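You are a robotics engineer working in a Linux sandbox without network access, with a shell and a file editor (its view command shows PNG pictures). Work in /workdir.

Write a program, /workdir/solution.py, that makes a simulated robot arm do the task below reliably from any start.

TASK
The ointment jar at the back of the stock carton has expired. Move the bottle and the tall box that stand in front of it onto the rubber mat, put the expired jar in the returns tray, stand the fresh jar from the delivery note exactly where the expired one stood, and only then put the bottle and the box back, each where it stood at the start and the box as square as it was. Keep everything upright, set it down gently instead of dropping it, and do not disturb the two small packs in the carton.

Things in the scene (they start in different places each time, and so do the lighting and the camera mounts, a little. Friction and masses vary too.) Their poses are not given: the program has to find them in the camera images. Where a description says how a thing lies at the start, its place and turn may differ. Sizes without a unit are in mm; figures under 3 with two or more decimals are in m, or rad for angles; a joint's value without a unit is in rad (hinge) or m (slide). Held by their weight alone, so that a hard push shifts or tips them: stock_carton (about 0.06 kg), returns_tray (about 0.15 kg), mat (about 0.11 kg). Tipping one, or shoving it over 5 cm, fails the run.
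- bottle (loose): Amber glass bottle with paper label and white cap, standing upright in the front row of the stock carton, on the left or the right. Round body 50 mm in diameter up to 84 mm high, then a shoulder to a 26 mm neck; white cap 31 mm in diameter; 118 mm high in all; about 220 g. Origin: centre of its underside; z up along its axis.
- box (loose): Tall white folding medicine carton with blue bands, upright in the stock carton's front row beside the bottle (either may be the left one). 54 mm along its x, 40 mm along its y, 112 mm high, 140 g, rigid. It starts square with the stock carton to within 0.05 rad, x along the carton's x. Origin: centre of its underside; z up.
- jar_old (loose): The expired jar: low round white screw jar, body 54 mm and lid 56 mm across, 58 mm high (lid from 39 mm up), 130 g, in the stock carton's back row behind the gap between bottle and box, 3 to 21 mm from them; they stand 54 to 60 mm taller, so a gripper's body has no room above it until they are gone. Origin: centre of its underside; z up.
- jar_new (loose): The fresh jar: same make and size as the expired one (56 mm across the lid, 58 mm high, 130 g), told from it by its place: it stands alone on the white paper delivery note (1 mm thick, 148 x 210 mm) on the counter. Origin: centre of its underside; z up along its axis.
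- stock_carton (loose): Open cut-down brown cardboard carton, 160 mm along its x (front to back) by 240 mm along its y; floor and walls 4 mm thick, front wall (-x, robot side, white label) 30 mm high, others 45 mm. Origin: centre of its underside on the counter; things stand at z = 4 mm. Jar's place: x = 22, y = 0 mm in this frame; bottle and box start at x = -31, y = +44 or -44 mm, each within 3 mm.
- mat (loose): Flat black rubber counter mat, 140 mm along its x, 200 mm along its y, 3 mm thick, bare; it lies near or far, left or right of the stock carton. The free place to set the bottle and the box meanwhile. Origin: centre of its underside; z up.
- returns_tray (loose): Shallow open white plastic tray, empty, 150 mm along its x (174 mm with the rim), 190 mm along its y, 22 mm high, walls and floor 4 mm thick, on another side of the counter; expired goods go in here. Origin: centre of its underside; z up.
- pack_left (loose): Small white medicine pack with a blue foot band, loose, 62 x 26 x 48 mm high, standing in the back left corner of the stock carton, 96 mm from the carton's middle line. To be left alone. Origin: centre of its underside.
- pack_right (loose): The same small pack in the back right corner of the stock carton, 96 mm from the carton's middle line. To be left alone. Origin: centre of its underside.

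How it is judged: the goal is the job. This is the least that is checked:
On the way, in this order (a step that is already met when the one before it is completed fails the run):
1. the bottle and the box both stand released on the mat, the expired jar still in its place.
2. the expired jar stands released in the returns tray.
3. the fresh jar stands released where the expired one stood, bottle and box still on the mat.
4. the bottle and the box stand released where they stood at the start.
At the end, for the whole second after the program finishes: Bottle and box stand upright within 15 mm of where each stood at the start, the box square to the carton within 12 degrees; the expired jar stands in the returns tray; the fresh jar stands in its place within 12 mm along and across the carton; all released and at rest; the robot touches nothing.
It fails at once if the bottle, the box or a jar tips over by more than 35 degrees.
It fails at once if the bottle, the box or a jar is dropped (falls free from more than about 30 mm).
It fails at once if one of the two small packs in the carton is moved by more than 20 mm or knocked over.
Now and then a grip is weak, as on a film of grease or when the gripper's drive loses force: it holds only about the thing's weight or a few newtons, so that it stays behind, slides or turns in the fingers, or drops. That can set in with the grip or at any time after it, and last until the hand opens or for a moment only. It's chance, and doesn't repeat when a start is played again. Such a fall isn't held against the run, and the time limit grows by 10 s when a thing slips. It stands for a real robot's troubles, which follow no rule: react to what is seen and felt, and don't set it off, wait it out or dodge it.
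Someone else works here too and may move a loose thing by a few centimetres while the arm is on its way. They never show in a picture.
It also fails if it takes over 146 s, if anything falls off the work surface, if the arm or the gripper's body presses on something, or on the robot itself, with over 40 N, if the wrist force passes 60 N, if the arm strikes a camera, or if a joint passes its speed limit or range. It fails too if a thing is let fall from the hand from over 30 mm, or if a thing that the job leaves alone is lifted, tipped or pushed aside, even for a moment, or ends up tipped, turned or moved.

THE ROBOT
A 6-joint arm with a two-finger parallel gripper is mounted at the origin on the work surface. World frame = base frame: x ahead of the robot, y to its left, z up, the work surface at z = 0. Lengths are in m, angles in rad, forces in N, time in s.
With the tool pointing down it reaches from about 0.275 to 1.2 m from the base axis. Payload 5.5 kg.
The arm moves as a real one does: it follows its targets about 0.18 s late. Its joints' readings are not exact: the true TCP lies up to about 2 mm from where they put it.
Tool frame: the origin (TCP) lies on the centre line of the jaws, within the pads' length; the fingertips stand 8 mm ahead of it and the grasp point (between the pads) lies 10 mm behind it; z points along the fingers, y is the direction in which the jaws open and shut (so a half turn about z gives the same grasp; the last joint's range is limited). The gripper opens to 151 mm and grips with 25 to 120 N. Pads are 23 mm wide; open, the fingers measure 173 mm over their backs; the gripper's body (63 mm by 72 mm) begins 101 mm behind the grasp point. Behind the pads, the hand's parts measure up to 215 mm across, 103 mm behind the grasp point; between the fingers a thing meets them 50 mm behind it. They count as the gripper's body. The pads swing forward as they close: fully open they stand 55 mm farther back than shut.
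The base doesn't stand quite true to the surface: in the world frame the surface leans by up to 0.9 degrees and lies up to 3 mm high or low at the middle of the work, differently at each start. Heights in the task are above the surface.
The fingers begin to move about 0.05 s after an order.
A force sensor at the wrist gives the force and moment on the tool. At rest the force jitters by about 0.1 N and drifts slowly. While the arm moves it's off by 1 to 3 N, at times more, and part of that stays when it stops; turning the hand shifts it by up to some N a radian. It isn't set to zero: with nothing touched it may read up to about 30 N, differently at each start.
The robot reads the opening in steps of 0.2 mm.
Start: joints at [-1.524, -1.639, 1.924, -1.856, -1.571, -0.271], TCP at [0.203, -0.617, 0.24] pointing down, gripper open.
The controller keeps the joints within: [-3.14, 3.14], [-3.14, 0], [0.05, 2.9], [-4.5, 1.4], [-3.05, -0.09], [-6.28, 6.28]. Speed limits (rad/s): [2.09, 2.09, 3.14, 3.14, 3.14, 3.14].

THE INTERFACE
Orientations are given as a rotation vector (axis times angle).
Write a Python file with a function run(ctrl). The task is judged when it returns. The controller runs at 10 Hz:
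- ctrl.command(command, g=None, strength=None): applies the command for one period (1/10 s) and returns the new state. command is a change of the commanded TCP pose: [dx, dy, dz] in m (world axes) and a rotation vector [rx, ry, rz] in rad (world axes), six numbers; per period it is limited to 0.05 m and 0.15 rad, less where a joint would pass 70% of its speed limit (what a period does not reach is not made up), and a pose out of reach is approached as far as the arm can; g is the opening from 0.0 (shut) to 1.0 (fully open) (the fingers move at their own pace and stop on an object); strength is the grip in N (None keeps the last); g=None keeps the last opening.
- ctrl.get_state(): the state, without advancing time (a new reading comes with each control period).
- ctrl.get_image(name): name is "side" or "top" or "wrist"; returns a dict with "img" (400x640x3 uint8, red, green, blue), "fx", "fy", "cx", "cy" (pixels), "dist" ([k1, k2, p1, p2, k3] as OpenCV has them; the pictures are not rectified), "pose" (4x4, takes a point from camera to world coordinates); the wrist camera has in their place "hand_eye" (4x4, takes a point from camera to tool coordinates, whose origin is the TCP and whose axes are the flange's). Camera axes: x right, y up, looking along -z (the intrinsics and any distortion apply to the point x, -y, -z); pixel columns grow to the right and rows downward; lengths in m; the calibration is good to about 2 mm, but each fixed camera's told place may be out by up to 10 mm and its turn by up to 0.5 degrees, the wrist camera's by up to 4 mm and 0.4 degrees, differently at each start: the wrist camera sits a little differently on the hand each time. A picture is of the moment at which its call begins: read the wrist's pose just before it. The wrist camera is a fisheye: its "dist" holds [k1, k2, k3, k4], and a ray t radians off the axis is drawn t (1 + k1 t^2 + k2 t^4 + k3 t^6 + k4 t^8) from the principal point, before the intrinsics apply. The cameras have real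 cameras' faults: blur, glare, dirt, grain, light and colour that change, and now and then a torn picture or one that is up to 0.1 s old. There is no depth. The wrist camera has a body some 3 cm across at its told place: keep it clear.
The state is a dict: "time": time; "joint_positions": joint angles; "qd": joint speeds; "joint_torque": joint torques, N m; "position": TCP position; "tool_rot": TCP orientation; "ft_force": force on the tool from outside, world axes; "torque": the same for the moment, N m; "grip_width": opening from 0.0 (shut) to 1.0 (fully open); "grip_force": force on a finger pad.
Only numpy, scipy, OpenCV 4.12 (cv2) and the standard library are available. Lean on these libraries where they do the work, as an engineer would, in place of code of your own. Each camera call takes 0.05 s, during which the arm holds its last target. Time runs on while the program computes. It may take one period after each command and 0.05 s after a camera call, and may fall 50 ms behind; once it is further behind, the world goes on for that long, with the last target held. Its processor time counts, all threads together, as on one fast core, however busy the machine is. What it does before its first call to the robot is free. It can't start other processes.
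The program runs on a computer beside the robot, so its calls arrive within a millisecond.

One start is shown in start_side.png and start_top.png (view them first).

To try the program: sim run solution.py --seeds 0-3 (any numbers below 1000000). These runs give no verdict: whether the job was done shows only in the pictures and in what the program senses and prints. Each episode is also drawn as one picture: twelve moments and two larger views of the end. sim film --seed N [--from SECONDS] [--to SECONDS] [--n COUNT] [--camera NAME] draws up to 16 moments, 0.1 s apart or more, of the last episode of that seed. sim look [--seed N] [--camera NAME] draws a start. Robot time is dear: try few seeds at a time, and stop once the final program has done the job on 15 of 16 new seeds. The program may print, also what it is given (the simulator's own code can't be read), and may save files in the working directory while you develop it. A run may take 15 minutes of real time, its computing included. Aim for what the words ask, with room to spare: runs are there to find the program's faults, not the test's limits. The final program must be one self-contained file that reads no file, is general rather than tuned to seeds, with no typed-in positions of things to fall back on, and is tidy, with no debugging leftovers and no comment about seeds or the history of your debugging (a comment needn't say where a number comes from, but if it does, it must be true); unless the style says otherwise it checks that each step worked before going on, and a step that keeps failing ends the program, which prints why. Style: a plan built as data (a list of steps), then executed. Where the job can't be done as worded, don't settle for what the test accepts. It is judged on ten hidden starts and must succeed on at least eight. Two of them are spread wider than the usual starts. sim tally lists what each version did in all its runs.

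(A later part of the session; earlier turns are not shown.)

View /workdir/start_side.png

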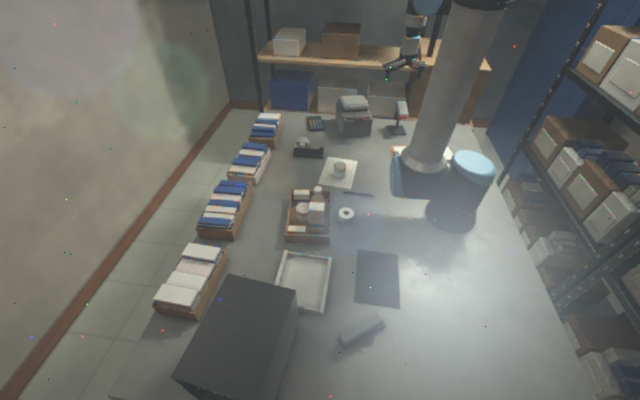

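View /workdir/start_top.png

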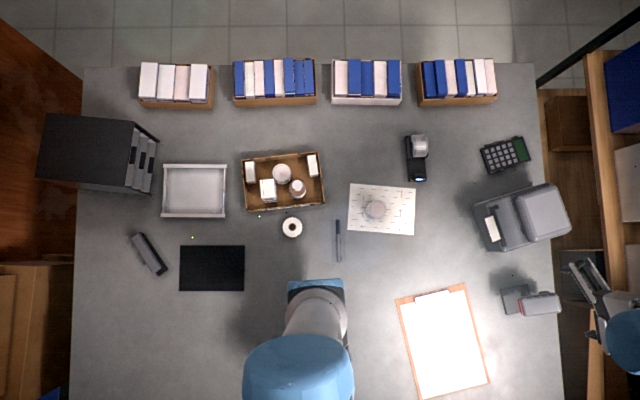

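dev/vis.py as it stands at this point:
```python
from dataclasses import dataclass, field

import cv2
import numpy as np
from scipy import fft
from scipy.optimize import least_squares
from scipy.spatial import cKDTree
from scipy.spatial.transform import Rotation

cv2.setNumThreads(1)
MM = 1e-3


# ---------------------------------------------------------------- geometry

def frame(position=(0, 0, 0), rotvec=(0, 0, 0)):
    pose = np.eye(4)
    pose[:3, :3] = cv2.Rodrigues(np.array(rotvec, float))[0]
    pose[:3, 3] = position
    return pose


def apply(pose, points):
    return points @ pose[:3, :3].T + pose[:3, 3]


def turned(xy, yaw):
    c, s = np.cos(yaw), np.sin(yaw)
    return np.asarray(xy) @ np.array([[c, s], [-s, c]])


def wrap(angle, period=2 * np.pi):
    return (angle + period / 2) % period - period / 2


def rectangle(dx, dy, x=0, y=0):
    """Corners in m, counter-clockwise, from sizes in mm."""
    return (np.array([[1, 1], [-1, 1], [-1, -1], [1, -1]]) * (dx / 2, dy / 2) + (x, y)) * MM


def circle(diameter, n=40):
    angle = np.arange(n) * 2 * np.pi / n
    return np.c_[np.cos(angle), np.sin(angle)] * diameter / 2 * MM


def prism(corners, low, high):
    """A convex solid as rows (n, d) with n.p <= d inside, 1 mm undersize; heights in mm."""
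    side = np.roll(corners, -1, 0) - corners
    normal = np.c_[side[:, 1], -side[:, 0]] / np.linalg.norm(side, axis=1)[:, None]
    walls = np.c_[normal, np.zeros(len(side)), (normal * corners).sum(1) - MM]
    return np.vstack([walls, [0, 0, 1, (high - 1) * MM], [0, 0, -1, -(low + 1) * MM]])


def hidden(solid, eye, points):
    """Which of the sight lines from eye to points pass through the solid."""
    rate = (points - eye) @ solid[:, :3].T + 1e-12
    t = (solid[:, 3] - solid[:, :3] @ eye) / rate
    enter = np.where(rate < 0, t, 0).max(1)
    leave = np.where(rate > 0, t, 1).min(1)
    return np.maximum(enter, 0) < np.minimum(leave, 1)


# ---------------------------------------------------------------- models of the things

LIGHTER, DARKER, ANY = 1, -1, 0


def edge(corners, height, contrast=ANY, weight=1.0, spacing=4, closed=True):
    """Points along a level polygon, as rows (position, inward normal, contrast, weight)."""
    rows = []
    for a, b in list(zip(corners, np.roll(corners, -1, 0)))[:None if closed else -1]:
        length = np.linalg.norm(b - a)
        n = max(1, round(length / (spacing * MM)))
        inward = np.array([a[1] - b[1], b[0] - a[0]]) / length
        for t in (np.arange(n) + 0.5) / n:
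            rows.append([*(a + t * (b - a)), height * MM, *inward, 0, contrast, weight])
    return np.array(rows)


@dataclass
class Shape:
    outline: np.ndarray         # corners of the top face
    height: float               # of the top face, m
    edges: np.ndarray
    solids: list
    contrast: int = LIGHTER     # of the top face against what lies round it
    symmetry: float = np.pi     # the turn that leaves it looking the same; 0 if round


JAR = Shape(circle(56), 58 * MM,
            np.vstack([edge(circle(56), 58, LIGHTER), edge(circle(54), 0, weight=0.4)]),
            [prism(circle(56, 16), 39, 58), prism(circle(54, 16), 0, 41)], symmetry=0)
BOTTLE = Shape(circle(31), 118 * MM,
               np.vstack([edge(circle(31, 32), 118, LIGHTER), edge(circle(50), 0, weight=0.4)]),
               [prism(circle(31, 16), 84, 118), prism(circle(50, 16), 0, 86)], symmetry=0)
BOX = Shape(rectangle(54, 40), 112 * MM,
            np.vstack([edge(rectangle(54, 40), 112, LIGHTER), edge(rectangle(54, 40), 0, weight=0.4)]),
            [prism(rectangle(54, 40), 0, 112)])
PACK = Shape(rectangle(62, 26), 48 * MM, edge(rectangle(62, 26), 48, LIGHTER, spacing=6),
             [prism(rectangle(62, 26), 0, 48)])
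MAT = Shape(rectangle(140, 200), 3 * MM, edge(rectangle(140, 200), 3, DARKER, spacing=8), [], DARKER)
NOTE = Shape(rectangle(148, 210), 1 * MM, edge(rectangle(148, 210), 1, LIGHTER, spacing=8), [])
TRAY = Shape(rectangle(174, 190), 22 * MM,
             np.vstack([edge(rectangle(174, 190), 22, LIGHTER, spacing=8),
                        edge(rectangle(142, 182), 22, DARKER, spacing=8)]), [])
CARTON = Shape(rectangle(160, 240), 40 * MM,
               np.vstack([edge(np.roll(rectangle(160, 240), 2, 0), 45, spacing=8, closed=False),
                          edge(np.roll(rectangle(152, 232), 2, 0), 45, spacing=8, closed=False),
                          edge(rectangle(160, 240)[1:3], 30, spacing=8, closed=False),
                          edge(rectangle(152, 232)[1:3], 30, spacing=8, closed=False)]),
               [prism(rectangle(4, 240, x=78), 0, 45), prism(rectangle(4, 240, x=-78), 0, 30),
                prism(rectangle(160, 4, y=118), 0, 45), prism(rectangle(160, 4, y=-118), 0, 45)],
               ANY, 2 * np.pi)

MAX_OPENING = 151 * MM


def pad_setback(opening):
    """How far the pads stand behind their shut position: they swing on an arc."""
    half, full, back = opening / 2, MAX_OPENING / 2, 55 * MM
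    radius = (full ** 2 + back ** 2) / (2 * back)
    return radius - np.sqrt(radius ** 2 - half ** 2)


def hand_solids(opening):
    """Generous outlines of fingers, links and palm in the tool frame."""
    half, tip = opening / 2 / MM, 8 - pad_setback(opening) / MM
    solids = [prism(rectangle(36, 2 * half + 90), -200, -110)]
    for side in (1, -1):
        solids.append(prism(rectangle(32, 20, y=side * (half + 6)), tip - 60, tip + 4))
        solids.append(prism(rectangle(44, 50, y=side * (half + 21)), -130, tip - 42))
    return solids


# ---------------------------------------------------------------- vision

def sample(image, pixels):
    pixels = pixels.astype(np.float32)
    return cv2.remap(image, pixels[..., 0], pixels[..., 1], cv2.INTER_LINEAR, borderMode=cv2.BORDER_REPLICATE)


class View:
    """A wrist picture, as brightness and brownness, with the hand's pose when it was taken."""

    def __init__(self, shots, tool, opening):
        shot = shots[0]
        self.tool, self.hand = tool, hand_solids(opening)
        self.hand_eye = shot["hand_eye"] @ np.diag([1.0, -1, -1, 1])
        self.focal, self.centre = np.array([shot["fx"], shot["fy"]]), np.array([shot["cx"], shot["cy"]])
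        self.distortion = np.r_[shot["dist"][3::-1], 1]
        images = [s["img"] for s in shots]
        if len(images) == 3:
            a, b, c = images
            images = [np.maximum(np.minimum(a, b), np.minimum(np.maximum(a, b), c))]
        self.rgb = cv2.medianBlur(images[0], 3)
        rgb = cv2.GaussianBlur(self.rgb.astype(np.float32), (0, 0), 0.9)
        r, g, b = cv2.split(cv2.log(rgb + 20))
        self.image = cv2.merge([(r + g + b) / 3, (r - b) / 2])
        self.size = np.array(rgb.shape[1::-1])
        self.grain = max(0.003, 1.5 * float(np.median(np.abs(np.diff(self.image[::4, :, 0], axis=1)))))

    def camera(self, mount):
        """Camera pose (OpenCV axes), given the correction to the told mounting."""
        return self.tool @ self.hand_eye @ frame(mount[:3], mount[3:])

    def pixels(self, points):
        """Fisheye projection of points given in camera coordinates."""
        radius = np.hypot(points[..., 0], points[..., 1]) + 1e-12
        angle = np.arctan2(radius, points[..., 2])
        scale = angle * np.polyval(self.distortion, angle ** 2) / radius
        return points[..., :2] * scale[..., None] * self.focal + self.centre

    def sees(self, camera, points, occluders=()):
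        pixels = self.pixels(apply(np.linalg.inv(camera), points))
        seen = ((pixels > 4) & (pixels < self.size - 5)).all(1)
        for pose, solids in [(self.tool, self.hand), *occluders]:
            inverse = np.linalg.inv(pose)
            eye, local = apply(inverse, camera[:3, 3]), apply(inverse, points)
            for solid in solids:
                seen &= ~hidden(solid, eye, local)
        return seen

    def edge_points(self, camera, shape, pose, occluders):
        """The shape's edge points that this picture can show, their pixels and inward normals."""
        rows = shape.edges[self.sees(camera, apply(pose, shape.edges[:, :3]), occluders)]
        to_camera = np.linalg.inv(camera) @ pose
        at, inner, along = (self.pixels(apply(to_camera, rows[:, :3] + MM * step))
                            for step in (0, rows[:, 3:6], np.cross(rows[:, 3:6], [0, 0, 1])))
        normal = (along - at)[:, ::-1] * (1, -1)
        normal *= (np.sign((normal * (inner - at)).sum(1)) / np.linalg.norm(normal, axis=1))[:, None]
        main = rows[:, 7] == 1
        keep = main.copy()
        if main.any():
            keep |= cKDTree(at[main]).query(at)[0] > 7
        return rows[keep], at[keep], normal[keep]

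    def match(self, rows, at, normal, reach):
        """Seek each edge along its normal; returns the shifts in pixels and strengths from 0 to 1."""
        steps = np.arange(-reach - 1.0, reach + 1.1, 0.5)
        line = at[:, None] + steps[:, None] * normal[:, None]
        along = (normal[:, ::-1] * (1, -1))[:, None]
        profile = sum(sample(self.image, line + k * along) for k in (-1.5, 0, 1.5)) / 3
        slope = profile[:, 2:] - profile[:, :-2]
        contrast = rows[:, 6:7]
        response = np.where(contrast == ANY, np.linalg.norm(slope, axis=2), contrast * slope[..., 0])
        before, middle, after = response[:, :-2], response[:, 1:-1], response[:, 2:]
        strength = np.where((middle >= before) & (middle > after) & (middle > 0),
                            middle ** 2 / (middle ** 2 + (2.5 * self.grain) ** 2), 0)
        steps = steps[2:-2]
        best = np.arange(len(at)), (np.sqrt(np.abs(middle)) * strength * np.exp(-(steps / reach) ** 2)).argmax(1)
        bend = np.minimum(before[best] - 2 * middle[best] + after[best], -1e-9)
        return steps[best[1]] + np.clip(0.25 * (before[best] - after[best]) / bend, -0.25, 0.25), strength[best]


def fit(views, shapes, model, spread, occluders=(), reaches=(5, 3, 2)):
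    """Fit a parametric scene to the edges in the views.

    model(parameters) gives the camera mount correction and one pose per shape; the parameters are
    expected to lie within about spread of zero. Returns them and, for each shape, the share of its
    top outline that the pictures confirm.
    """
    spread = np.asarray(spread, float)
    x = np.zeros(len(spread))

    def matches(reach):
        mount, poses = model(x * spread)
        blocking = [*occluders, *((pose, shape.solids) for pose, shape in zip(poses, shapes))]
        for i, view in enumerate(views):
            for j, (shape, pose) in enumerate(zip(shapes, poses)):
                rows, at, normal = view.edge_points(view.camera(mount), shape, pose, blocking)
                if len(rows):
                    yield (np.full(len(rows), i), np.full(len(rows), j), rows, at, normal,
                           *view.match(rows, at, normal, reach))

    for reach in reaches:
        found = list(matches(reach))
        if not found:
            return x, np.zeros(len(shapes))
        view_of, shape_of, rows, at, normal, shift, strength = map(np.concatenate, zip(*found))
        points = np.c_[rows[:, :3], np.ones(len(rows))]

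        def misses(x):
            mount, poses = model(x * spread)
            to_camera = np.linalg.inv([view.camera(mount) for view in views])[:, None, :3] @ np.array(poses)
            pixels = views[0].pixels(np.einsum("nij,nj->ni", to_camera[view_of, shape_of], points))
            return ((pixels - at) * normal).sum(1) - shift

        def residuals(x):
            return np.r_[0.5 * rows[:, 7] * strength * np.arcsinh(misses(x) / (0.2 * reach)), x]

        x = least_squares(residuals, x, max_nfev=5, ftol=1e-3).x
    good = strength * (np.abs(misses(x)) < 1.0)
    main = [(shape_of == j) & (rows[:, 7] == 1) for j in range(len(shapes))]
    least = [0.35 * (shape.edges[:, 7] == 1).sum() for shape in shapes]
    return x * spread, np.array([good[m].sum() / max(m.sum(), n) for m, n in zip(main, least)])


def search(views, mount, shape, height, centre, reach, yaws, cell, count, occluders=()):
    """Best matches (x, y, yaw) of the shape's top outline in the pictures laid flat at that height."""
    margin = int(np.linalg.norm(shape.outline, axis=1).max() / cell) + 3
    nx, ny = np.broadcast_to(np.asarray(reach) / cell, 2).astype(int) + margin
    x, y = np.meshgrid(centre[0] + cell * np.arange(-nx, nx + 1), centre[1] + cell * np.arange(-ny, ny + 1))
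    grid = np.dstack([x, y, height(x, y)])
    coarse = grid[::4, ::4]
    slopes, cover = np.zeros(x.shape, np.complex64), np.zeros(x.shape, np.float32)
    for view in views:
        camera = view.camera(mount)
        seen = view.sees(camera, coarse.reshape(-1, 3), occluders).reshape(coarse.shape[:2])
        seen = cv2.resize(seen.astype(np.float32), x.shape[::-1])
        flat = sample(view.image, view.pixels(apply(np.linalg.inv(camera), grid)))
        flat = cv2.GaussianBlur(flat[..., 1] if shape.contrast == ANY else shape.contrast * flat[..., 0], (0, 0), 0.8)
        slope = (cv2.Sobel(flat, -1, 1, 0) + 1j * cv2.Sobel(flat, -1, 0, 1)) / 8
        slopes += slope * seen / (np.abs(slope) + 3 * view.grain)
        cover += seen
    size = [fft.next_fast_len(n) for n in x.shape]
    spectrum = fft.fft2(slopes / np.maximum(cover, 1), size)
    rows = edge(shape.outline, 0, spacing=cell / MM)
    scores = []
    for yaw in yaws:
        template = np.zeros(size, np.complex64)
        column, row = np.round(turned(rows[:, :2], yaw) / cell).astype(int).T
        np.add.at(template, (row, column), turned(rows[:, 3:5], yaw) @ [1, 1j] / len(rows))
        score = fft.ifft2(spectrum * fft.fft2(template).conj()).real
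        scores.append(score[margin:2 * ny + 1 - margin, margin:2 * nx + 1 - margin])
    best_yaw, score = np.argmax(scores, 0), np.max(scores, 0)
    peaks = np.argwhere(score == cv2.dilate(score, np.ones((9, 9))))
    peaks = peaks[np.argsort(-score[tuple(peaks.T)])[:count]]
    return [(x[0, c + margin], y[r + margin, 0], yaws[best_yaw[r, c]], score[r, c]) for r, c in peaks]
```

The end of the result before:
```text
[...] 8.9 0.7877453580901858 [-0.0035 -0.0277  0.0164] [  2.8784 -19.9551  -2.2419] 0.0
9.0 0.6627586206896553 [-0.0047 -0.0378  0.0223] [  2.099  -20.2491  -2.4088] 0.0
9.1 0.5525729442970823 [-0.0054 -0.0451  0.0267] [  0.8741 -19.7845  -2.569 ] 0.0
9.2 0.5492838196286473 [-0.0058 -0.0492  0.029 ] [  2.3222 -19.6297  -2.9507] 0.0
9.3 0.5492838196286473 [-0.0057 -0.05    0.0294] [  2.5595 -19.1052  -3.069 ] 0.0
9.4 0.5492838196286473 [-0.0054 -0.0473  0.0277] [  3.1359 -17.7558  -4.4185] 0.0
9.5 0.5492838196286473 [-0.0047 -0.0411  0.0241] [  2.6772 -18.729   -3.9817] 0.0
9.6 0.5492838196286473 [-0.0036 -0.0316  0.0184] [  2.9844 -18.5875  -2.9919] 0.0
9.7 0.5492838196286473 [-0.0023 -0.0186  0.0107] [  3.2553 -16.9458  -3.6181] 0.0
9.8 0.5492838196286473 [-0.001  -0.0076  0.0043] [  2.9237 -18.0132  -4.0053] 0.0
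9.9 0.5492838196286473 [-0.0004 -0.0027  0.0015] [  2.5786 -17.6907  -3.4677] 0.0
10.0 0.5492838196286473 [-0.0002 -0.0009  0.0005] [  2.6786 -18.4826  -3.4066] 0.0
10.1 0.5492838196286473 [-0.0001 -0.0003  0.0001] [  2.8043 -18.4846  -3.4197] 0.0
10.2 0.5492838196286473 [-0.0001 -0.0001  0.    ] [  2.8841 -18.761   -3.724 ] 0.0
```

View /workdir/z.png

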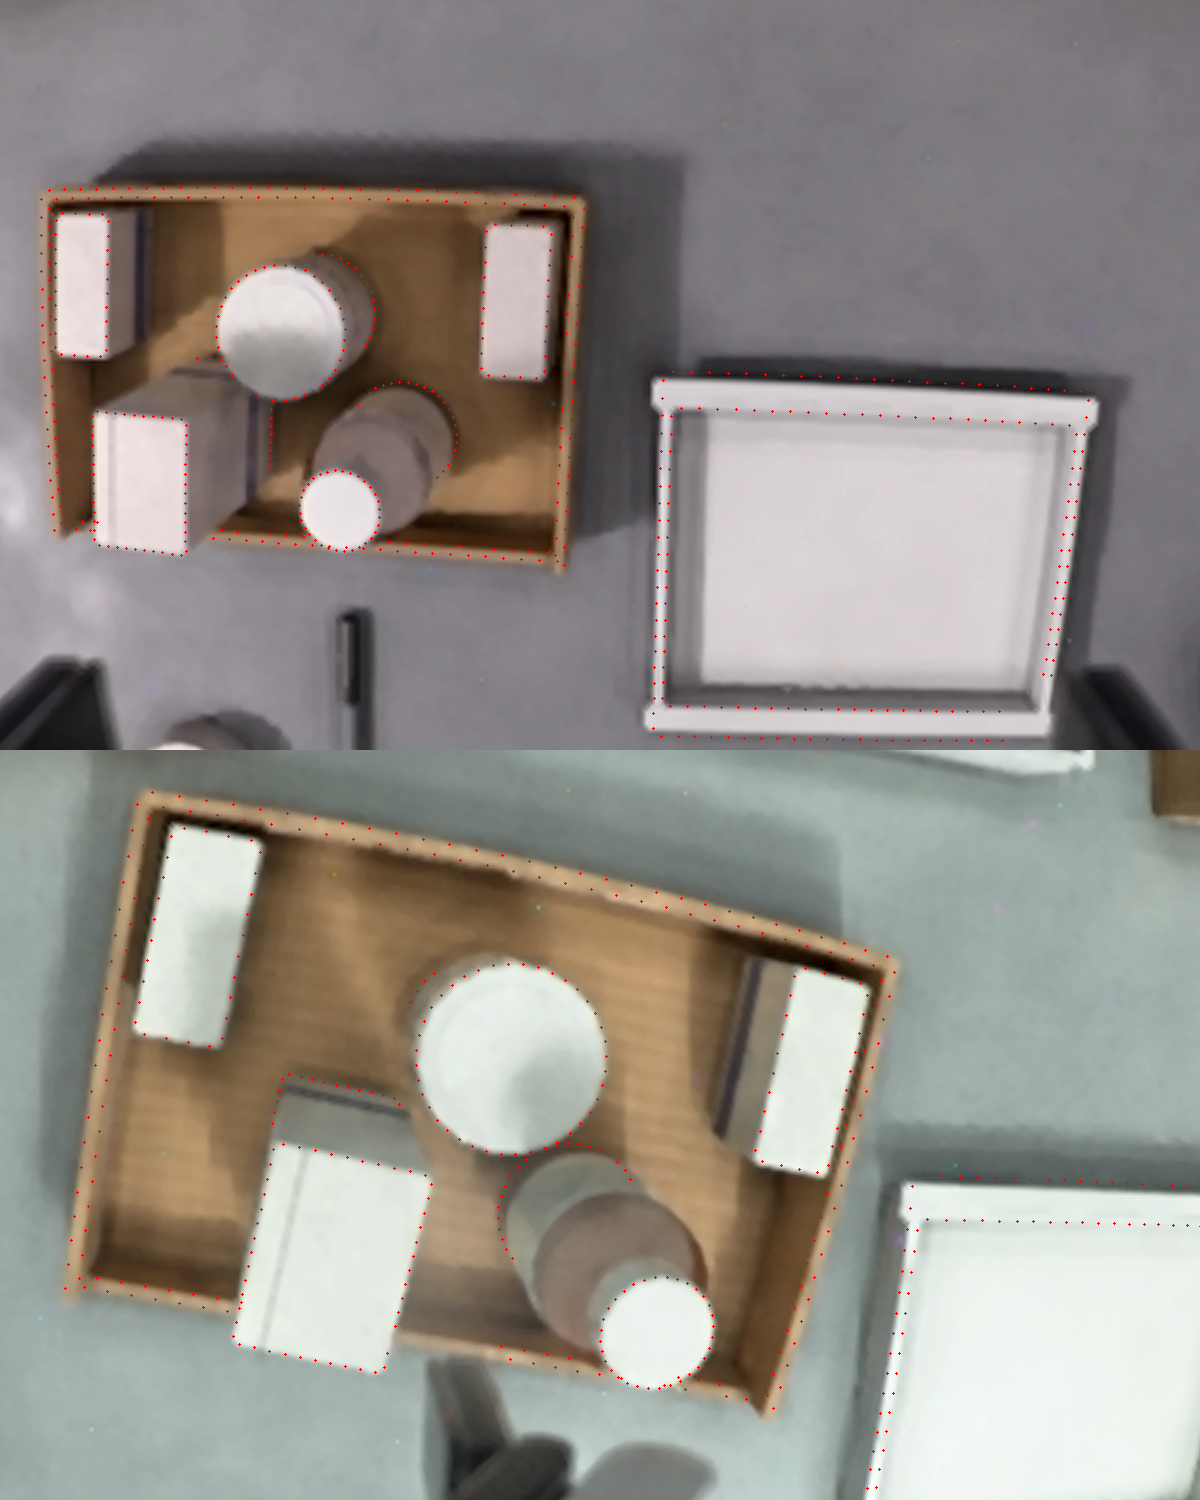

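```bash
cd /workdir; python3 - <<'E'
s=open('dev/vis.py').read()
s=s.replace('''TRAY = Shape(rectangle(174, 190), 22 * MM,
             np.vstack([edge(rectangle(174, 190), 22, LIGHTER, spacing=8),
                        edge(rectangle(142, 182), 22, DARKER, spacing=8)]), [])''','''TRAY = Shape(rectangle(170, 191), 22 * MM,
             np.vstack([edge(rectangle(170, 191), 22, LIGHTER, spacing=8),
                        edge(rectangle(142, 181), 22, DARKER, spacing=8)]), [])''')
s=s.replace("np.roll(rectangle(160, 240), 2, 0)","np.roll(rectangle(161, 241), 2, 0)").replace("np.roll(rectangle(152, 232), 2, 0)","np.roll(rectangle(151, 231), 2, 0)")
s=s.replace("edge(rectangle(160, 240)[1:3]","edge(rectangle(161, 241)[1:3]").replace("edge(rectangle(152, 232)[1:3]","edge(rectangle(151, 231)[1:3]")
s=s.replace("rectangle(32, 20, y=side * (half + 6))","rectangle(32, 16, y=side * (half + 8))").replace("rectangle(44, 50, y=side * (half + 21))","rectangle(44, 46, y=side * (half + 23))")
s=s.replace("from dataclasses import dataclass, field\n",'"""Swap the expired ointment jar in the stock carton for the fresh one."""\nimport itertools\nfrom dataclasses import dataclass, replace\n')
s=s.replace("yaws[best_yaw[r, c]], score[r, c])","yaws[best_yaw[r, c]])")
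s+='''

# ---------------------------------------------------------------- what is known of the scene

class StepFailed(Exception):
    """An attempt did not work; it may be tried again."""


FLOOR = {None: 0, "carton": 4 * MM, "tray": 4 * MM, "mat": 3 * MM, "note": 1 * MM}
SURE, LIKELY = 0.75, 0.5        # shares of an outline that the pictures confirm


@dataclass
class Thing:
    shape: Shape
    xy: np.ndarray
    yaw: float
    support: str = None
    score: float = 0.0

    def to_world(self, local):
        return self.xy + turned(local, self.yaw)

    def to_local(self, xy):
        return turned(xy - self.xy, -self.yaw)


class Scene:
    """The things, the lie of the counter and the wrist camera's true mounting."""

    def __init__(self):
        self.things = {}
        self.mount = np.zeros(6)
        self.counter = np.zeros(3)      # height at the middle of the work, slopes along x and y
        self.height_doubt = 5 * MM

    def height(self, x, y, counter=None):
        level, slope_x, slope_y = self.counter if counter is None else counter
        return level + slope_x * (x - WORK_MIDDLE[0]) + slope_y * (y - WORK_MIDDLE[1])

    def pose(self, thing, dx=0, dy=0, dz=0, turn=0, counter=None):
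        counter = self.counter if counter is None else counter
        x, y = thing.xy + (dx, dy)
        z = self.height(x, y, counter) + FLOOR[thing.support] + dz
        return frame((x, y, z), (counter[2], -counter[1], 0)) @ frame(rotvec=(0, 0, thing.yaw + turn))

    def solids(self, *but):
        return [(self.pose(thing), thing.shape.solids) for name, thing in self.things.items()
                if name not in but and thing.shape.solids]

    def contents(self, support):
        return [name for name, thing in self.things.items() if thing.support == support]

    def refined(self, thing, views, occluders=()):
        """A copy of the thing, pulled onto the edges near it and scored."""
        spread = [6 * MM, 6 * MM, self.height_doubt, 0.08 if thing.shape.symmetry else 0]
        change, scores = fit(views, [thing.shape], lambda p: (self.mount, [self.pose(thing, *p)]), spread, occluders)
        return replace(thing, xy=thing.xy + change[:2], yaw=thing.yaw + change[3], score=scores[0])

    def candidates(self, thing, views, reach, turn, cell, occluders=()):
        """Refined poses of the thing within reach and turn of its present one."""
        shape = thing.shape
        step = 2 * cell / np.linalg.norm(shape.outline, axis=1).max()
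        yaws = thing.yaw + (np.arange(-turn, turn, step) if shape.symmetry else np.zeros(1))
        top = FLOOR[thing.support] + shape.height
        places = search(views, self.mount, shape, lambda x, y: self.height(x, y) + top,
                        thing.xy, reach, yaws, cell, 4, occluders)
        return [self.refined(replace(thing, xy=np.array([x, y]), yaw=yaw), views, occluders) for x, y, yaw in places]

    def locate(self, name, views, reach=0.07, held=None):
        """Update a thing from the pictures, seeking it within reach if it has moved. True if it was seen."""
        old = self.things[name]
        occluders = self.solids(name) + ([held] if held else [])
        best = self.refined(old, views, occluders)
        if best.score < SURE and reach:
            turn, cell = (0.35, 2.5 * MM) if name in FLOOR else (np.pi / 2, 1.5 * MM)
            for other in self.candidates(old, views, reach, turn, cell, occluders):
                if other.score > best.score + 0.05 and other.score > LIKELY and stands_out(self, other, views):
                    best = other
        print("   ", name, np.round((best.xy - old.xy) / MM, 1), round(best.yaw - old.yaw, 3), round(best.score, 2))  # DEV
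        if best.score < LIKELY:
            return False
        self.things[name] = best
        if np.linalg.norm(best.xy - old.xy) > 4 * MM:
            for thing in (self.things[n] for n in self.contents(name)):
                thing.xy, thing.yaw = best.to_world(old.to_local(thing.xy)), thing.yaw + best.yaw - old.yaw
        return True

    def calibrate(self, views):
        """Adjust camera mount, counter and all things together to pictures taken from many sides."""
        things = list(self.things.values())
        spread = [3 * MM] * 3 + [0.005] * 3 + [3 * MM, 0.01, 0.01]
        for thing in things:
            spread += [6 * MM, 6 * MM, 0.05 if thing.shape.symmetry else 0]

        def model(p):
            return self.mount + p[:6], [self.pose(thing, dx, dy, 0, turn, self.counter + p[6:9])
                                        for thing, (dx, dy, turn) in zip(things, p[9:].reshape(-1, 3))]

        change, scores = fit(views, [thing.shape for thing in things], model, spread, reaches=(10, 6, 3, 2))
        self.mount, self.counter = self.mount + change[:6], self.counter + change[6:9]
        self.height_doubt = 1 * MM
        for thing, (dx, dy, turn), score in zip(things, change[9:].reshape(-1, 3), scores):
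            thing.xy, thing.yaw, thing.score = thing.xy + (dx, dy), thing.yaw + turn, score

    def clearance(self, points, *but):
        """Roughly the least distance from the points to any thing not named."""
        gaps = [(apply(np.linalg.inv(pose), points) @ solid[:, :3].T - solid[:, 3]).max(1).min() - MM
                for pose, solids in self.solids(*but) for solid in solids]
        return min(gaps)


def stands_out(scene, thing, views):
    """Whether the mat, note or tray is darker or lighter than the counter round it, as it should be."""
    if thing.shape.solids:
        return True
    rows = edge(thing.shape.outline, 0, spacing=10)
    steps = []
    for view in views:
        camera = view.camera(scene.mount)
        inside, outside = (apply(scene.pose(thing), rows[:, :3] + d * rows[:, 3:6]) for d in (30 * MM, -20 * MM))
        seen = view.sees(camera, inside) & view.sees(camera, outside)
        levels = sample(view.image, view.pixels(apply(np.linalg.inv(camera), np.array([inside, outside]))))
        steps.extend((levels[0, :, 0] - levels[1, :, 0])[seen])
    return len(steps) > 0 and thing.shape.contrast * np.median(steps) > 0.03


# ---------------------------------------------------------------- the arm

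class Slipped(StepFailed):
    """The held thing is no longer properly between the pads."""


PERIOD = 0.1
GRIP_FORCE = 30
BUMP_FORCE = 12
TOUCH_FORCE = 3


def pointing_down(position, yaw):
    return frame(position, (0, 0, yaw)) @ np.diag([1.0, -1, -1, 1])


def yaw_of(pose):
    return np.arctan2(pose[1, 0], pose[0, 0])


def turn_between(start, end):
    return Rotation.from_matrix(end[:3, :3] @ start[:3, :3].T).as_rotvec()


class Arm:
    def __init__(self, ctrl):
        self.ctrl = ctrl
        self.state = ctrl.get_state()
        self.target = self.tool
        self.gripped = None             # the opening at which something is held

    @property
    def tool(self):
        return frame(self.state["position"], self.state["tool_rot"])

    @property
    def opening(self):
        return self.state["grip_width"] * MAX_OPENING

    def tick(self, target=None, opening=None):
        """Spend one period heading for the target, minding the grip."""
        target = self.target if target is None else target
        change = np.r_[target[:3, 3] - self.target[:3, 3], turn_between(self.target, target)]
        self.state = self.ctrl.command(change, None if opening is None else opening / MAX_OPENING, GRIP_FORCE)
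        self.target = target
        if self.gripped and self.opening < self.gripped - 5 * MM:
            self.gripped = None
            raise Slipped("it slipped out of the fingers")

    def settle(self):
        for _ in range(12):
            if np.abs(self.state["qd"]).max() < 0.008:
                return
            self.tick()

    def move(self, goal, speed=0.45, opening=None, guarded=False, wait=True):
        """Go smoothly to the goal, swinging round the base; if guarded, back off from a bump."""
        start = self.target
        ends = np.array([[np.hypot(*p[:2]), np.arctan2(p[1], p[0]), p[2]] for p in (start[:3, 3], goal[:3, 3])])
        swing, turn = ends[1, 1] - ends[0, 1], turn_between(start, goal)
        distance = np.linalg.norm(goal[:3, 3] - start[:3, 3])
        duration = max(1.5 * distance / speed, np.sqrt(4 * distance), 1.3 * abs(swing),
                       1.1 * np.linalg.norm(turn), 0.8 * np.linalg.norm(turn - (0, 0, swing)))
        free = self.state["ft_force"]
        for t in np.linspace(0, 1, int(duration / PERIOD) + 2)[1:]:
            share = t * t * (3 - 2 * t)
            radius, angle, z = ends[0] + share * (ends[1] - ends[0])
            pose = frame(rotvec=share * turn) @ start
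            pose[:3, 3] = radius * np.cos(angle), radius * np.sin(angle), z
            self.tick(pose, opening)
            if guarded and np.linalg.norm(self.state["ft_force"] - free) > BUMP_FORCE:
                self.tick(frame((0, 0, 10 * MM)) @ self.tool)
                self.settle()
                raise StepFailed("the hand met something on the way down")
        if wait:
            self.settle()

    def rise_to(self, z, **options):
        if self.target[2, 3] < z - MM:
            self.move(frame((0, 0, z - self.target[2, 3])) @ self.target, **options)

    def touch_down(self, travel):
        """Creep down until the wrist feels the support. True if it did within the travel."""
        free = self.state["ft_force"][2]
        step = 0.8 * MM
        for _ in range(int(travel / step)):
            self.tick(frame((0, 0, -step)) @ self.target)
            if self.state["ft_force"][2] - free > TOUCH_FORCE:
                self.tick(frame((0, 0, self.tool[2, 3] - self.target[2, 3])) @ self.target)
                return True
        return False

    def set_opening(self, opening):
        """Move the fingers and wait until they stop."""
        self.gripped = None
        self.tick(opening=opening)
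        for _ in range(15):
            before = self.opening
            self.tick()
            if abs(self.opening - before) < 0.5 * MM:
                break

    def view(self, frames=3):
        self.state = self.ctrl.get_state()
        return View([self.ctrl.get_image("wrist") for _ in range(frames)], self.tool, self.opening)


# ---------------------------------------------------------------- the job

WORK_MIDDLE, WORK_REACH = np.array([0.53, 0.0]), np.array([0.32, 0.52])
SURVEY_POINTS = [(0.47, -0.17, 0.55), (0.47, 0.21, 0.55), (0.70, 0.02, 0.55)]
TRAVEL_HEIGHT = 0.15            # of the fingertips, or of a held thing's underside, above the counter
FINGER_ROOM = 12 * MM           # on either side of a thing
ATTEMPTS = 4

# The carton as the task describes it, in its own frame.
JAR_PLACE, FRONT_PLACE, PACK_PLACE = np.array([22, 0]) * MM, np.array([-31, 44]) * MM, np.array([39, 96]) * MM
MAT_PLACE = np.array([0, 55]) * MM

# Height of the fingertips above each thing's underside when it is gripped.
TIP_HEIGHT = {"box": 77 * MM, "bottle": 60 * MM, "jar_old": 20 * MM, "jar_new": 20 * MM}


def grip_width(name, turn):
    """The thing's width between the pads, with the hand turned so far against it."""
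    if name == "box":
        return 40 * MM if abs(np.cos(turn)) > 0.7 else 54 * MM
    return 50 * MM if name == "bottle" else 56 * MM


def finger_points(opening):
    """Points on the open fingers and their knuckles, in the tool frame."""
    half, tip = opening / 2, 8 * MM - pad_setback(opening)
    return np.array([(x * depth * MM, side * (half + out * MM), tip - back * MM)
                     for depth, out, back in ((12, 0, 0), (12, 11, 0), (16, 24, 36), (18, 35, 46))
                     for side in (1, -1) for x in (-1, 0, 1)])


class Job:
    def __init__(self, ctrl):
        self.arm, self.scene = Arm(ctrl), Scene()
        self.things = self.scene.things
        self.survey_views = []
        self.home = {}                  # each thing's place and turn in the carton's frame
        self.held = None                # the thing in the hand: its name and its pose in the tool frame

    # -- looking

    def above(self, xy, height, yaw):
        return pointing_down((*xy, self.scene.height(*xy) + height), yaw)

    def look_at(self, xy, yaw, height=0.22):
        """A picture with the place well clear of the fingers."""
        self.arm.move(self.above(xy + turned((0.01 - 0.1 * height, 0), yaw), height, yaw))
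        return self.arm.view()

    def survey(self):
        """Find carton, tray, note and mat in pictures of the whole counter."""
        self.arm.rise_to(0.36, opening=MAX_OPENING, wait=False)
        views = self.survey_views = []
        for point in SURVEY_POINTS:
            self.arm.move(pointing_down(point, 0))
            views.append(self.arm.view())
        shapes = {"carton": CARTON, "tray": TRAY, "note": NOTE, "mat": MAT}
        options = []
        for name, shape in shapes.items():
            found = self.scene.candidates(Thing(shape, WORK_MIDDLE, 0), views, WORK_REACH, np.pi / 2, 4 * MM)
            print(name, [(np.round(t.xy, 3), round(t.yaw, 2), round(t.score, 2), stands_out(self.scene, t, views)) for t in found])  # DEV
            options.append([t for t in found if t.score > 0.3 and stands_out(self.scene, t, views)])
            if not options[-1]:
                raise StepFailed(f"the {name} is not to be seen")
        layouts = [layout for layout in itertools.product(*options)
                   if all(np.linalg.norm(a.xy - b.xy) > 0.11 for a, b in itertools.combinations(layout, 2))]
        if not layouts:
            raise StepFailed("carton, tray, note and mat cannot be told apart")
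        self.things.clear()
        self.things.update(zip(shapes, max(layouts, key=lambda layout: sum(t.score for t in layout))))
        self.things["jar_new"] = Thing(JAR, self.things["note"].xy, 0, "note")
        self.scene.locate("jar_new", views, reach=0.09)

    def take_stock(self):
        """Measure what stands in the carton from two sides, which also calibrates the camera."""
        carton = self.things["carton"]
        views = [self.look_at(carton.xy, carton.yaw + np.pi / 2), self.look_at(carton.xy, carton.yaw)]
        for name in self.scene.contents("carton"):
            del self.things[name]
        if not self.scene.locate("carton", views[1:]):
            raise StepFailed("the carton is not to be seen")
        carton = self.things["carton"]

        def found(shape, place):
            return self.scene.refined(Thing(shape, carton.to_world(place), carton.yaw, "carton"), views[1:])

        rows = {side: (found(BOTTLE, FRONT_PLACE * (1, side)), found(BOX, FRONT_PLACE * (1, -side))) for side in (1, -1)}
        side = max(rows, key=lambda s: rows[s][0].score + rows[s][1].score)
        self.things.update(bottle=rows[side][0], box=rows[side][1], jar_old=found(JAR, JAR_PLACE),
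                           pack_left=found(PACK, PACK_PLACE), pack_right=found(PACK, PACK_PLACE * (1, -1)))
        places = {"box": FRONT_PLACE * (1, -side), "bottle": FRONT_PLACE * (1, side), "jar_old": JAR_PLACE}
        for name in places:
            if not self.scene.locate(name, views[1:], reach=0.04):
                raise StepFailed(f"the {name} is not to be seen in the carton")
        self.scene.calibrate(self.survey_views + views)
        print("mount", self.scene.mount, "counter", self.scene.counter, {n: round(t.score, 2) for n, t in self.things.items()})  # DEV
        for name, stated in places.items():
            place, turn = carton.to_local(self.things[name].xy), wrap(self.things[name].yaw - carton.yaw, np.pi)
            # A thing well off its stated place has been moved since the start.
            self.home[name] = (place, turn) if np.abs(place - stated).max() < 6 * MM else (stated, 0)
        self.home["jar_new"] = self.home["jar_old"]
        print("home", self.home)  # DEV

    def find(self, name, views):
        """Update a thing about to be gripped; if it is not where it was, draw back and seek it."""
        if self.scene.locate(name, views):
            return
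        self.arm.rise_to(0.2)
        self.arm.set_opening(MAX_OPENING)
        views = [self.look_at(self.things[name].xy, yaw_of(self.arm.target), 0.3)]
        if not self.scene.locate(name, views, reach=0.15):
            raise StepFailed(f"the {name} is not to be seen standing")

    def check_hold(self, view):
        """Measure how the held thing sits in the hand; returns how far it has slid since the last look."""
        name, shape, hold = self.held

        def shifted(x, y, slide, tilt):
            return frame((x, y, slide), (0, tilt, 0)) @ hold

        best = (0, None)
        for slide, tilt in itertools.product(np.arange(0, 36, 7) * MM, (0, 0.25, -0.25)):
            start = np.array([0, 0, slide, tilt])
            change, scores = fit([view], [shape], lambda p: (self.scene.mount, [view.tool @ shifted(*start + p)]),
                                 [2 * MM, 1 * MM, 3 * MM, 0.03])
            if scores[0] > best[0] + 0.05:
                best = (scores[0], start + change)
            if best[0] > SURE:
                break
        print("    hold", name, None if best[1] is None else np.round(best[1] / MM, 1), round(best[0], 2))  # DEV
        if best[0] < LIKELY:
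            raise Slipped("it cannot be seen between the fingers")
        self.held = name, shape, shifted(*best[1])
        return best[1][2]

    # -- picking

    def grasp_pose(self, name):
        """The grasp that leaves the fingers the most room, as square to the carton as may be, and its width."""
        thing, square = self.things[name], self.things["carton"].yaw
        if thing.shape.symmetry:
            yaws = square + wrap(thing.yaw - square + np.array([0, np.pi / 2]), np.pi)
        else:
            yaws = square + np.radians(np.arange(-90, 91, 15))

        def grasp(yaw):
            width = grip_width(name, yaw - thing.yaw)
            height = TIP_HEIGHT[name] + 8 * MM - pad_setback(width)
            return pointing_down(apply(self.scene.pose(thing), np.array([0, 0, height])), yaw), width

        def merit(yaw):
            pose, width = grasp(yaw)
            room = self.scene.clearance(apply(pose, finger_points(width + 2 * FINGER_ROOM)), name)
            return min(room, 6 * MM) - 1 * MM * abs(yaw - square)

        return grasp(max(yaws, key=merit))

    def approach(self, name):
        """Come down over the thing, looking twice, since it may have been moved. Returns the grasp and its width."""
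        levels = [TRAVEL_HEIGHT + 0.015, self.things[name].shape.height + 0.025]
        level = 0
        for _ in range(8):
            pose, width = self.grasp_pose(name)
            self.arm.move(self.above(pose[:2, 3], levels[level], yaw_of(pose)), 0.25 if level else 0.45,
                          width + 2 * FINGER_ROOM)
            views = [self.arm.view()]
            support = self.things[name].support
            if level == 0 and support in ("carton", "mat"):
                for other in [support] + [n for n in self.scene.contents(support) if n in TIP_HEIGHT and n != name]:
                    self.scene.locate(other, views)
            self.find(name, views)
            pose, width = self.grasp_pose(name)
            off = np.linalg.norm(pose[:2, 3] - self.arm.target[:2, 3])
            if off > (4 if level else 12) * MM or abs(yaw_of(pose) - yaw_of(self.arm.target)) > 0.15:
                level = 0
                self.arm.rise_to(self.scene.height(*pose[:2, 3]) + levels[0], wait=False)
            elif level == 0:
                level = 1
            else:
                return pose, width
        raise StepFailed(f"the {name} will not hold still")

    def pick(self, name):
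        pose, width = self.approach(name)
        thing = self.things[name]
        self.arm.move(pose, 0.1, guarded=True)
        self.arm.set_opening(0)
        print("    grip", self.arm.opening, self.arm.state["grip_force"])  # DEV
        if abs(self.arm.opening - width) > 4 * MM:
            raise StepFailed(f"the fingers closed to {self.arm.opening / MM:.0f} mm, not {width / MM:.0f} mm")
        self.arm.gripped = self.arm.opening
        turn = wrap(thing.yaw - yaw_of(pose), 2 * np.pi) if thing.shape.symmetry else 0
        thing.yaw = yaw_of(pose) + np.round(turn / (np.pi / 2)) * np.pi / 2
        self.held = name, thing.shape, np.linalg.inv(pose) @ self.scene.pose(thing)
        self.arm.move(frame((0, 0, 12 * MM)) @ pose, 0.06)
        if self.check_hold(self.arm.view()) > 4 * MM:
            raise Slipped("it stayed behind as the hand rose")

    # -- placing

    def place_of(self, name, destination):
        """The thing as it should stand at the destination."""
        base = self.things[destination]
        place, turn = self.home[name]
        if destination == "tray":
            place = np.zeros(2)
        elif destination == "mat":
            place, turn = MAT_PLACE * np.sign(place[1]), 0
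        return Thing(self.things[name].shape, base.to_world(place), base.yaw + turn, destination)

    def carry_to(self, goal, height, **options):
        """Bring the held thing upright to that height above the goal."""
        self.arm.move(frame((0, 0, height)) @ self.scene.pose(goal) @ np.linalg.inv(self.held[2]), **options)

    def put(self, name, destination):
        self.arm.rise_to(self.arm.target[2, 3] + TRAVEL_HEIGHT - 12 * MM, speed=0.3, wait=False)
        thing = self.things[name]
        aim = None
        for height in (TRAVEL_HEIGHT, TRAVEL_HEIGHT, 25 * MM):
            goal = self.place_of(name, destination)
            if goal.shape.symmetry:
                goal.yaw = thing.yaw + wrap(goal.yaw - thing.yaw, np.pi)
            else:
                goal.yaw = self.things["carton"].yaw
            if height == TRAVEL_HEIGHT and aim is not None and np.linalg.norm(goal.xy - aim) < 4 * MM:
                continue
            aim = goal.xy
            self.carry_to(goal, height, **({} if height == TRAVEL_HEIGHT else dict(speed=0.2, guarded=True)))
            view = self.arm.view()
            self.check_hold(view)
            thing.xy = np.array([0., 0])
            held = view.tool @ self.held[2], thing.shape.solids
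            if not self.scene.locate(destination, [view], held=held) and height == TRAVEL_HEIGHT:
                raise StepFailed(f"the {destination} is not to be seen")
        self.carry_to(goal, 4 * MM, speed=0.06, guarded=True)
        touched = self.arm.touch_down(14 * MM)
        print("    touch", touched, (self.arm.tool @ self.held[2])[2, 3] - self.scene.pose(goal)[2, 3])  # DEV
        self.things[name] = goal
        self.let_go()
        if not self.scene.locate(name, [self.arm.view()]):
            raise StepFailed(f"the {name} is not to be seen standing")

    def let_go(self):
        self.arm.set_opening(self.arm.opening + 2 * FINGER_ROOM)
        self.held = None
        self.arm.rise_to(self.scene.height(*self.arm.target[:2, 3]) + TRAVEL_HEIGHT + 0.015, speed=0.25)

    def transfer(self, name, destination):
        self.pick(name)
        self.put(name, destination)


PLAN = [
    ("survey the counter", Job.survey, ()),
    ("take stock of the carton", Job.take_stock, ()),
    ("box onto the mat", Job.transfer, ("box", "mat")),
    ("bottle onto the mat", Job.transfer, ("bottle", "mat")),
    ("expired jar into the returns tray", Job.transfer, ("jar_old", "tray")),
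    ("fresh jar into its place", Job.transfer, ("jar_new", "carton")),
    ("bottle back into the carton", Job.transfer, ("bottle", "carton")),
    ("box back into the carton", Job.transfer, ("box", "carton")),
]


def run(ctrl):
    job = Job(ctrl)
    for title, action, arguments in PLAN:
        action(job, *arguments)
        print(f"{job.arm.state['time']:6.1f} s  done: {title}")
'''
open('solution.py','w').write(s)
E
cat > dev/wrap.py <<'E'

# ---- dev recorder
import pickle as _pk, traceback as _tb
_run = run
class _Rec:
    def __init__(s,c): s.c=c; s.log=[]; s.shots=[]
    def command(s,d,g=None,strength=None):
        st=s.c.command(d,g,strength); s.log.append((st,np.array(d),g)); return st
    def get_state(s): return s.c.get_state()
    def get_image(s,n):
        st=s.c.get_state(); d=s.c.get_image(n); s.shots.append(dict(d,state=st,name=n)); return d
def run(ctrl):
    np.set_printoptions(precision=4,suppress=True,linewidth=170,legacy='1.25')
    r=_Rec(ctrl)
    try: _run(r)
    except Exception: print(_tb.format_exc()[-700:])
    import time as _t
    f=f'/workdir/data/r_{int(abs(r.log[0][0]["ft_force"][0])*1e5)}.pkl'
    _pk.dump((r.shots,r.log),open(f,'wb')); print('REC',f)
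E
cat > go.sh <<'E'
#!/bin/bash
cd /workdir; cat solution.py dev/wrap.py > dev/rec.py; sim run dev/rec.py --seeds $1 > dev/last.txt 2>&1
python3 - <<'P'
import re,os
t=open('/workdir/dev/last.txt').read()
for b in re.split(r'(?m)^(?=seed \d+: )',t):
    m=re.match(r'seed (\d+)',b); f=re.search(r'REC (\S+)',b)
    if m: open(f'/workdir/data/log{m[1]}.txt','w').write(b)
    if m and f: os.rename(f[1],f'/workdir/data/seed{m[1]}.pkl')
P
cat dev/last.txt
E
chmod +x go.sh; ./go.sh 6
```

```text
seed 6: ran (33.42 s, 3.22 s of it while the program computed)
  peaks (forces smoothed over 0.04 s; joint_speed as a share of its limit): {'wrist_N': 14.77, 'joint_speed': 0.42}
  printed:
    carton [(array([0.674, 0.058]), -0.05, 0.62, True), (array([0.672, 0.018]), -0.05, 0.31, True), (array([0.707, 0.051]), -1.47, 0.29, True), (array([0.708, 0.012]), -1.6, 0.4, True)]
    tray [(array([0.367, 0.244]), 0.07, 0.55, True), (array([0.369, 0.216]), 0.07, 0.34, True), (array([ 0.709, -0.161]), -0.01, 0.17, False), (array([0.717, 0.025]), 1.53, 0.14, True)]
    note [(array([ 0.405, -0.211]), 0.24, 0.47, True), (array([0.376, 0.253]), 0.07, 0.36, True), (array([0.348, 0.251]), 0.07, 0.38, True), (array([0.376, 0.228]), 0.08, 0.35, True)]
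    mat [(array([ 0.55 , -0.275]), -0.01, 0.63, True), (array([ 0.579, -0.305]), 1.56, 0.32, True), (array([0.669, 0.005]), -1.6, 0.27, True), (array([0.667, 0.036]), 0.01, 0.41, False)]
        jar_new [-1.4  1.3] 0.0 0.32
       6.6 s  done: survey the counter
        carton [-0.1 -1.3] 0.009 0.69
        box [0. 0.] 0.0 0.95
        bottle [ 0.1 -0.1] 0.0 0.94
        jar_old [ 0. -0.] 0.0 0.99
    mount [-0.0013  0.0023  0.0028  0.0021 -0.0014  0.0141] counter [ 0.0019 -0.001   0.0032] {'carton': 0.72, 'tray': 0.85, 'note': 0.7, 'mat': 0.99, 'jar_new': 0.41, 'bottle': 0.84, 'box': 0.87, 'jar_old': 0.98, 'pack_left': 0.91, 'pack_right': 0.87}
    home {'box': (array([-0.0327, -0.0418]), -0.008255456516638393), 'bottle': (array([-0.0322,  0.0439]), 0.0135658295793053), 'jar_old': (array([0.0224, 0.0002]), 0.0135658295793053), 'jar_new': (array([0.0224, 0.0002]), 0.0135658295793053)}
      12.2 s  done: take stock of the carton
        carton [-0.2 -0.1] 0.0 0.89
        bottle [0.  0.3] 0.0 0.79
        jar_old [-0.1 -0.5] 0.0 0.96
        box [-0.2 -0.1] 0.002 0.96
        box [-0.1  0.1] 0.002 0.93
        grip 0.03923596816976128 30.78013300895691
        hold box [-0.3 -0.1  0.5 -6.7] 0.7
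        hold box [ 0.1 -0.1  0.5  3. ] 0.51
        mat [-0.9 -0.6] -0.001 0.99
        hold box [ 0.4  0.2 -1.5 -3.9] 0.62
        mat [-0.2  0.2] -0.001 0.99
        touch True 0.0022790882176820047
        box [1.6 0. ] -0.016 0.86
      25.7 s  done: box onto the mat
        carton [0.  0.1] -0.0 0.85
        jar_old [0.  0.5] 0.0 0.99
        bottle [-0.4 -0. ] 0.0 0.79
        bottle [0.  0.1] 0.0 0.73
        grip 0.048424137931034485 31.874889643633967
        hold bottle [ 0.   0.   0.6 -1.2] 0.42
    Traceback (most recent call last):
      File "/workdir/dev/rec.py", line 808, in run
        try: _run(r)
             ~~~~^^^
      File "/workdir/dev/rec.py", line 792, in run
        action(job, *arguments)
        ~~~~~~^^^^^^^^^^^^^^^^^
      File "/workdir/dev/rec.py", line 773, in transfer
        self.pick(name)
        ~~~~~~~~~^^^^^^
      File "/workdir/dev/rec.py", line 720, in pick
        if self.check_hold(self.arm.view()) > 4 * MM:
           ~~~~~~~~~~~~~~~^^^^^^^^^^^^^^^^^
      File "/workdir/dev/rec.py", line 656, in check_hold
        raise Slipped("it cannot be seen between the fingers")
    program.Slipped: it cannot be seen between the fingers
    
    REC /workdir/data/r_789454.pkl
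seed 6 drawn, picture: /workdir/pics/film_6_6.png
1 run
```

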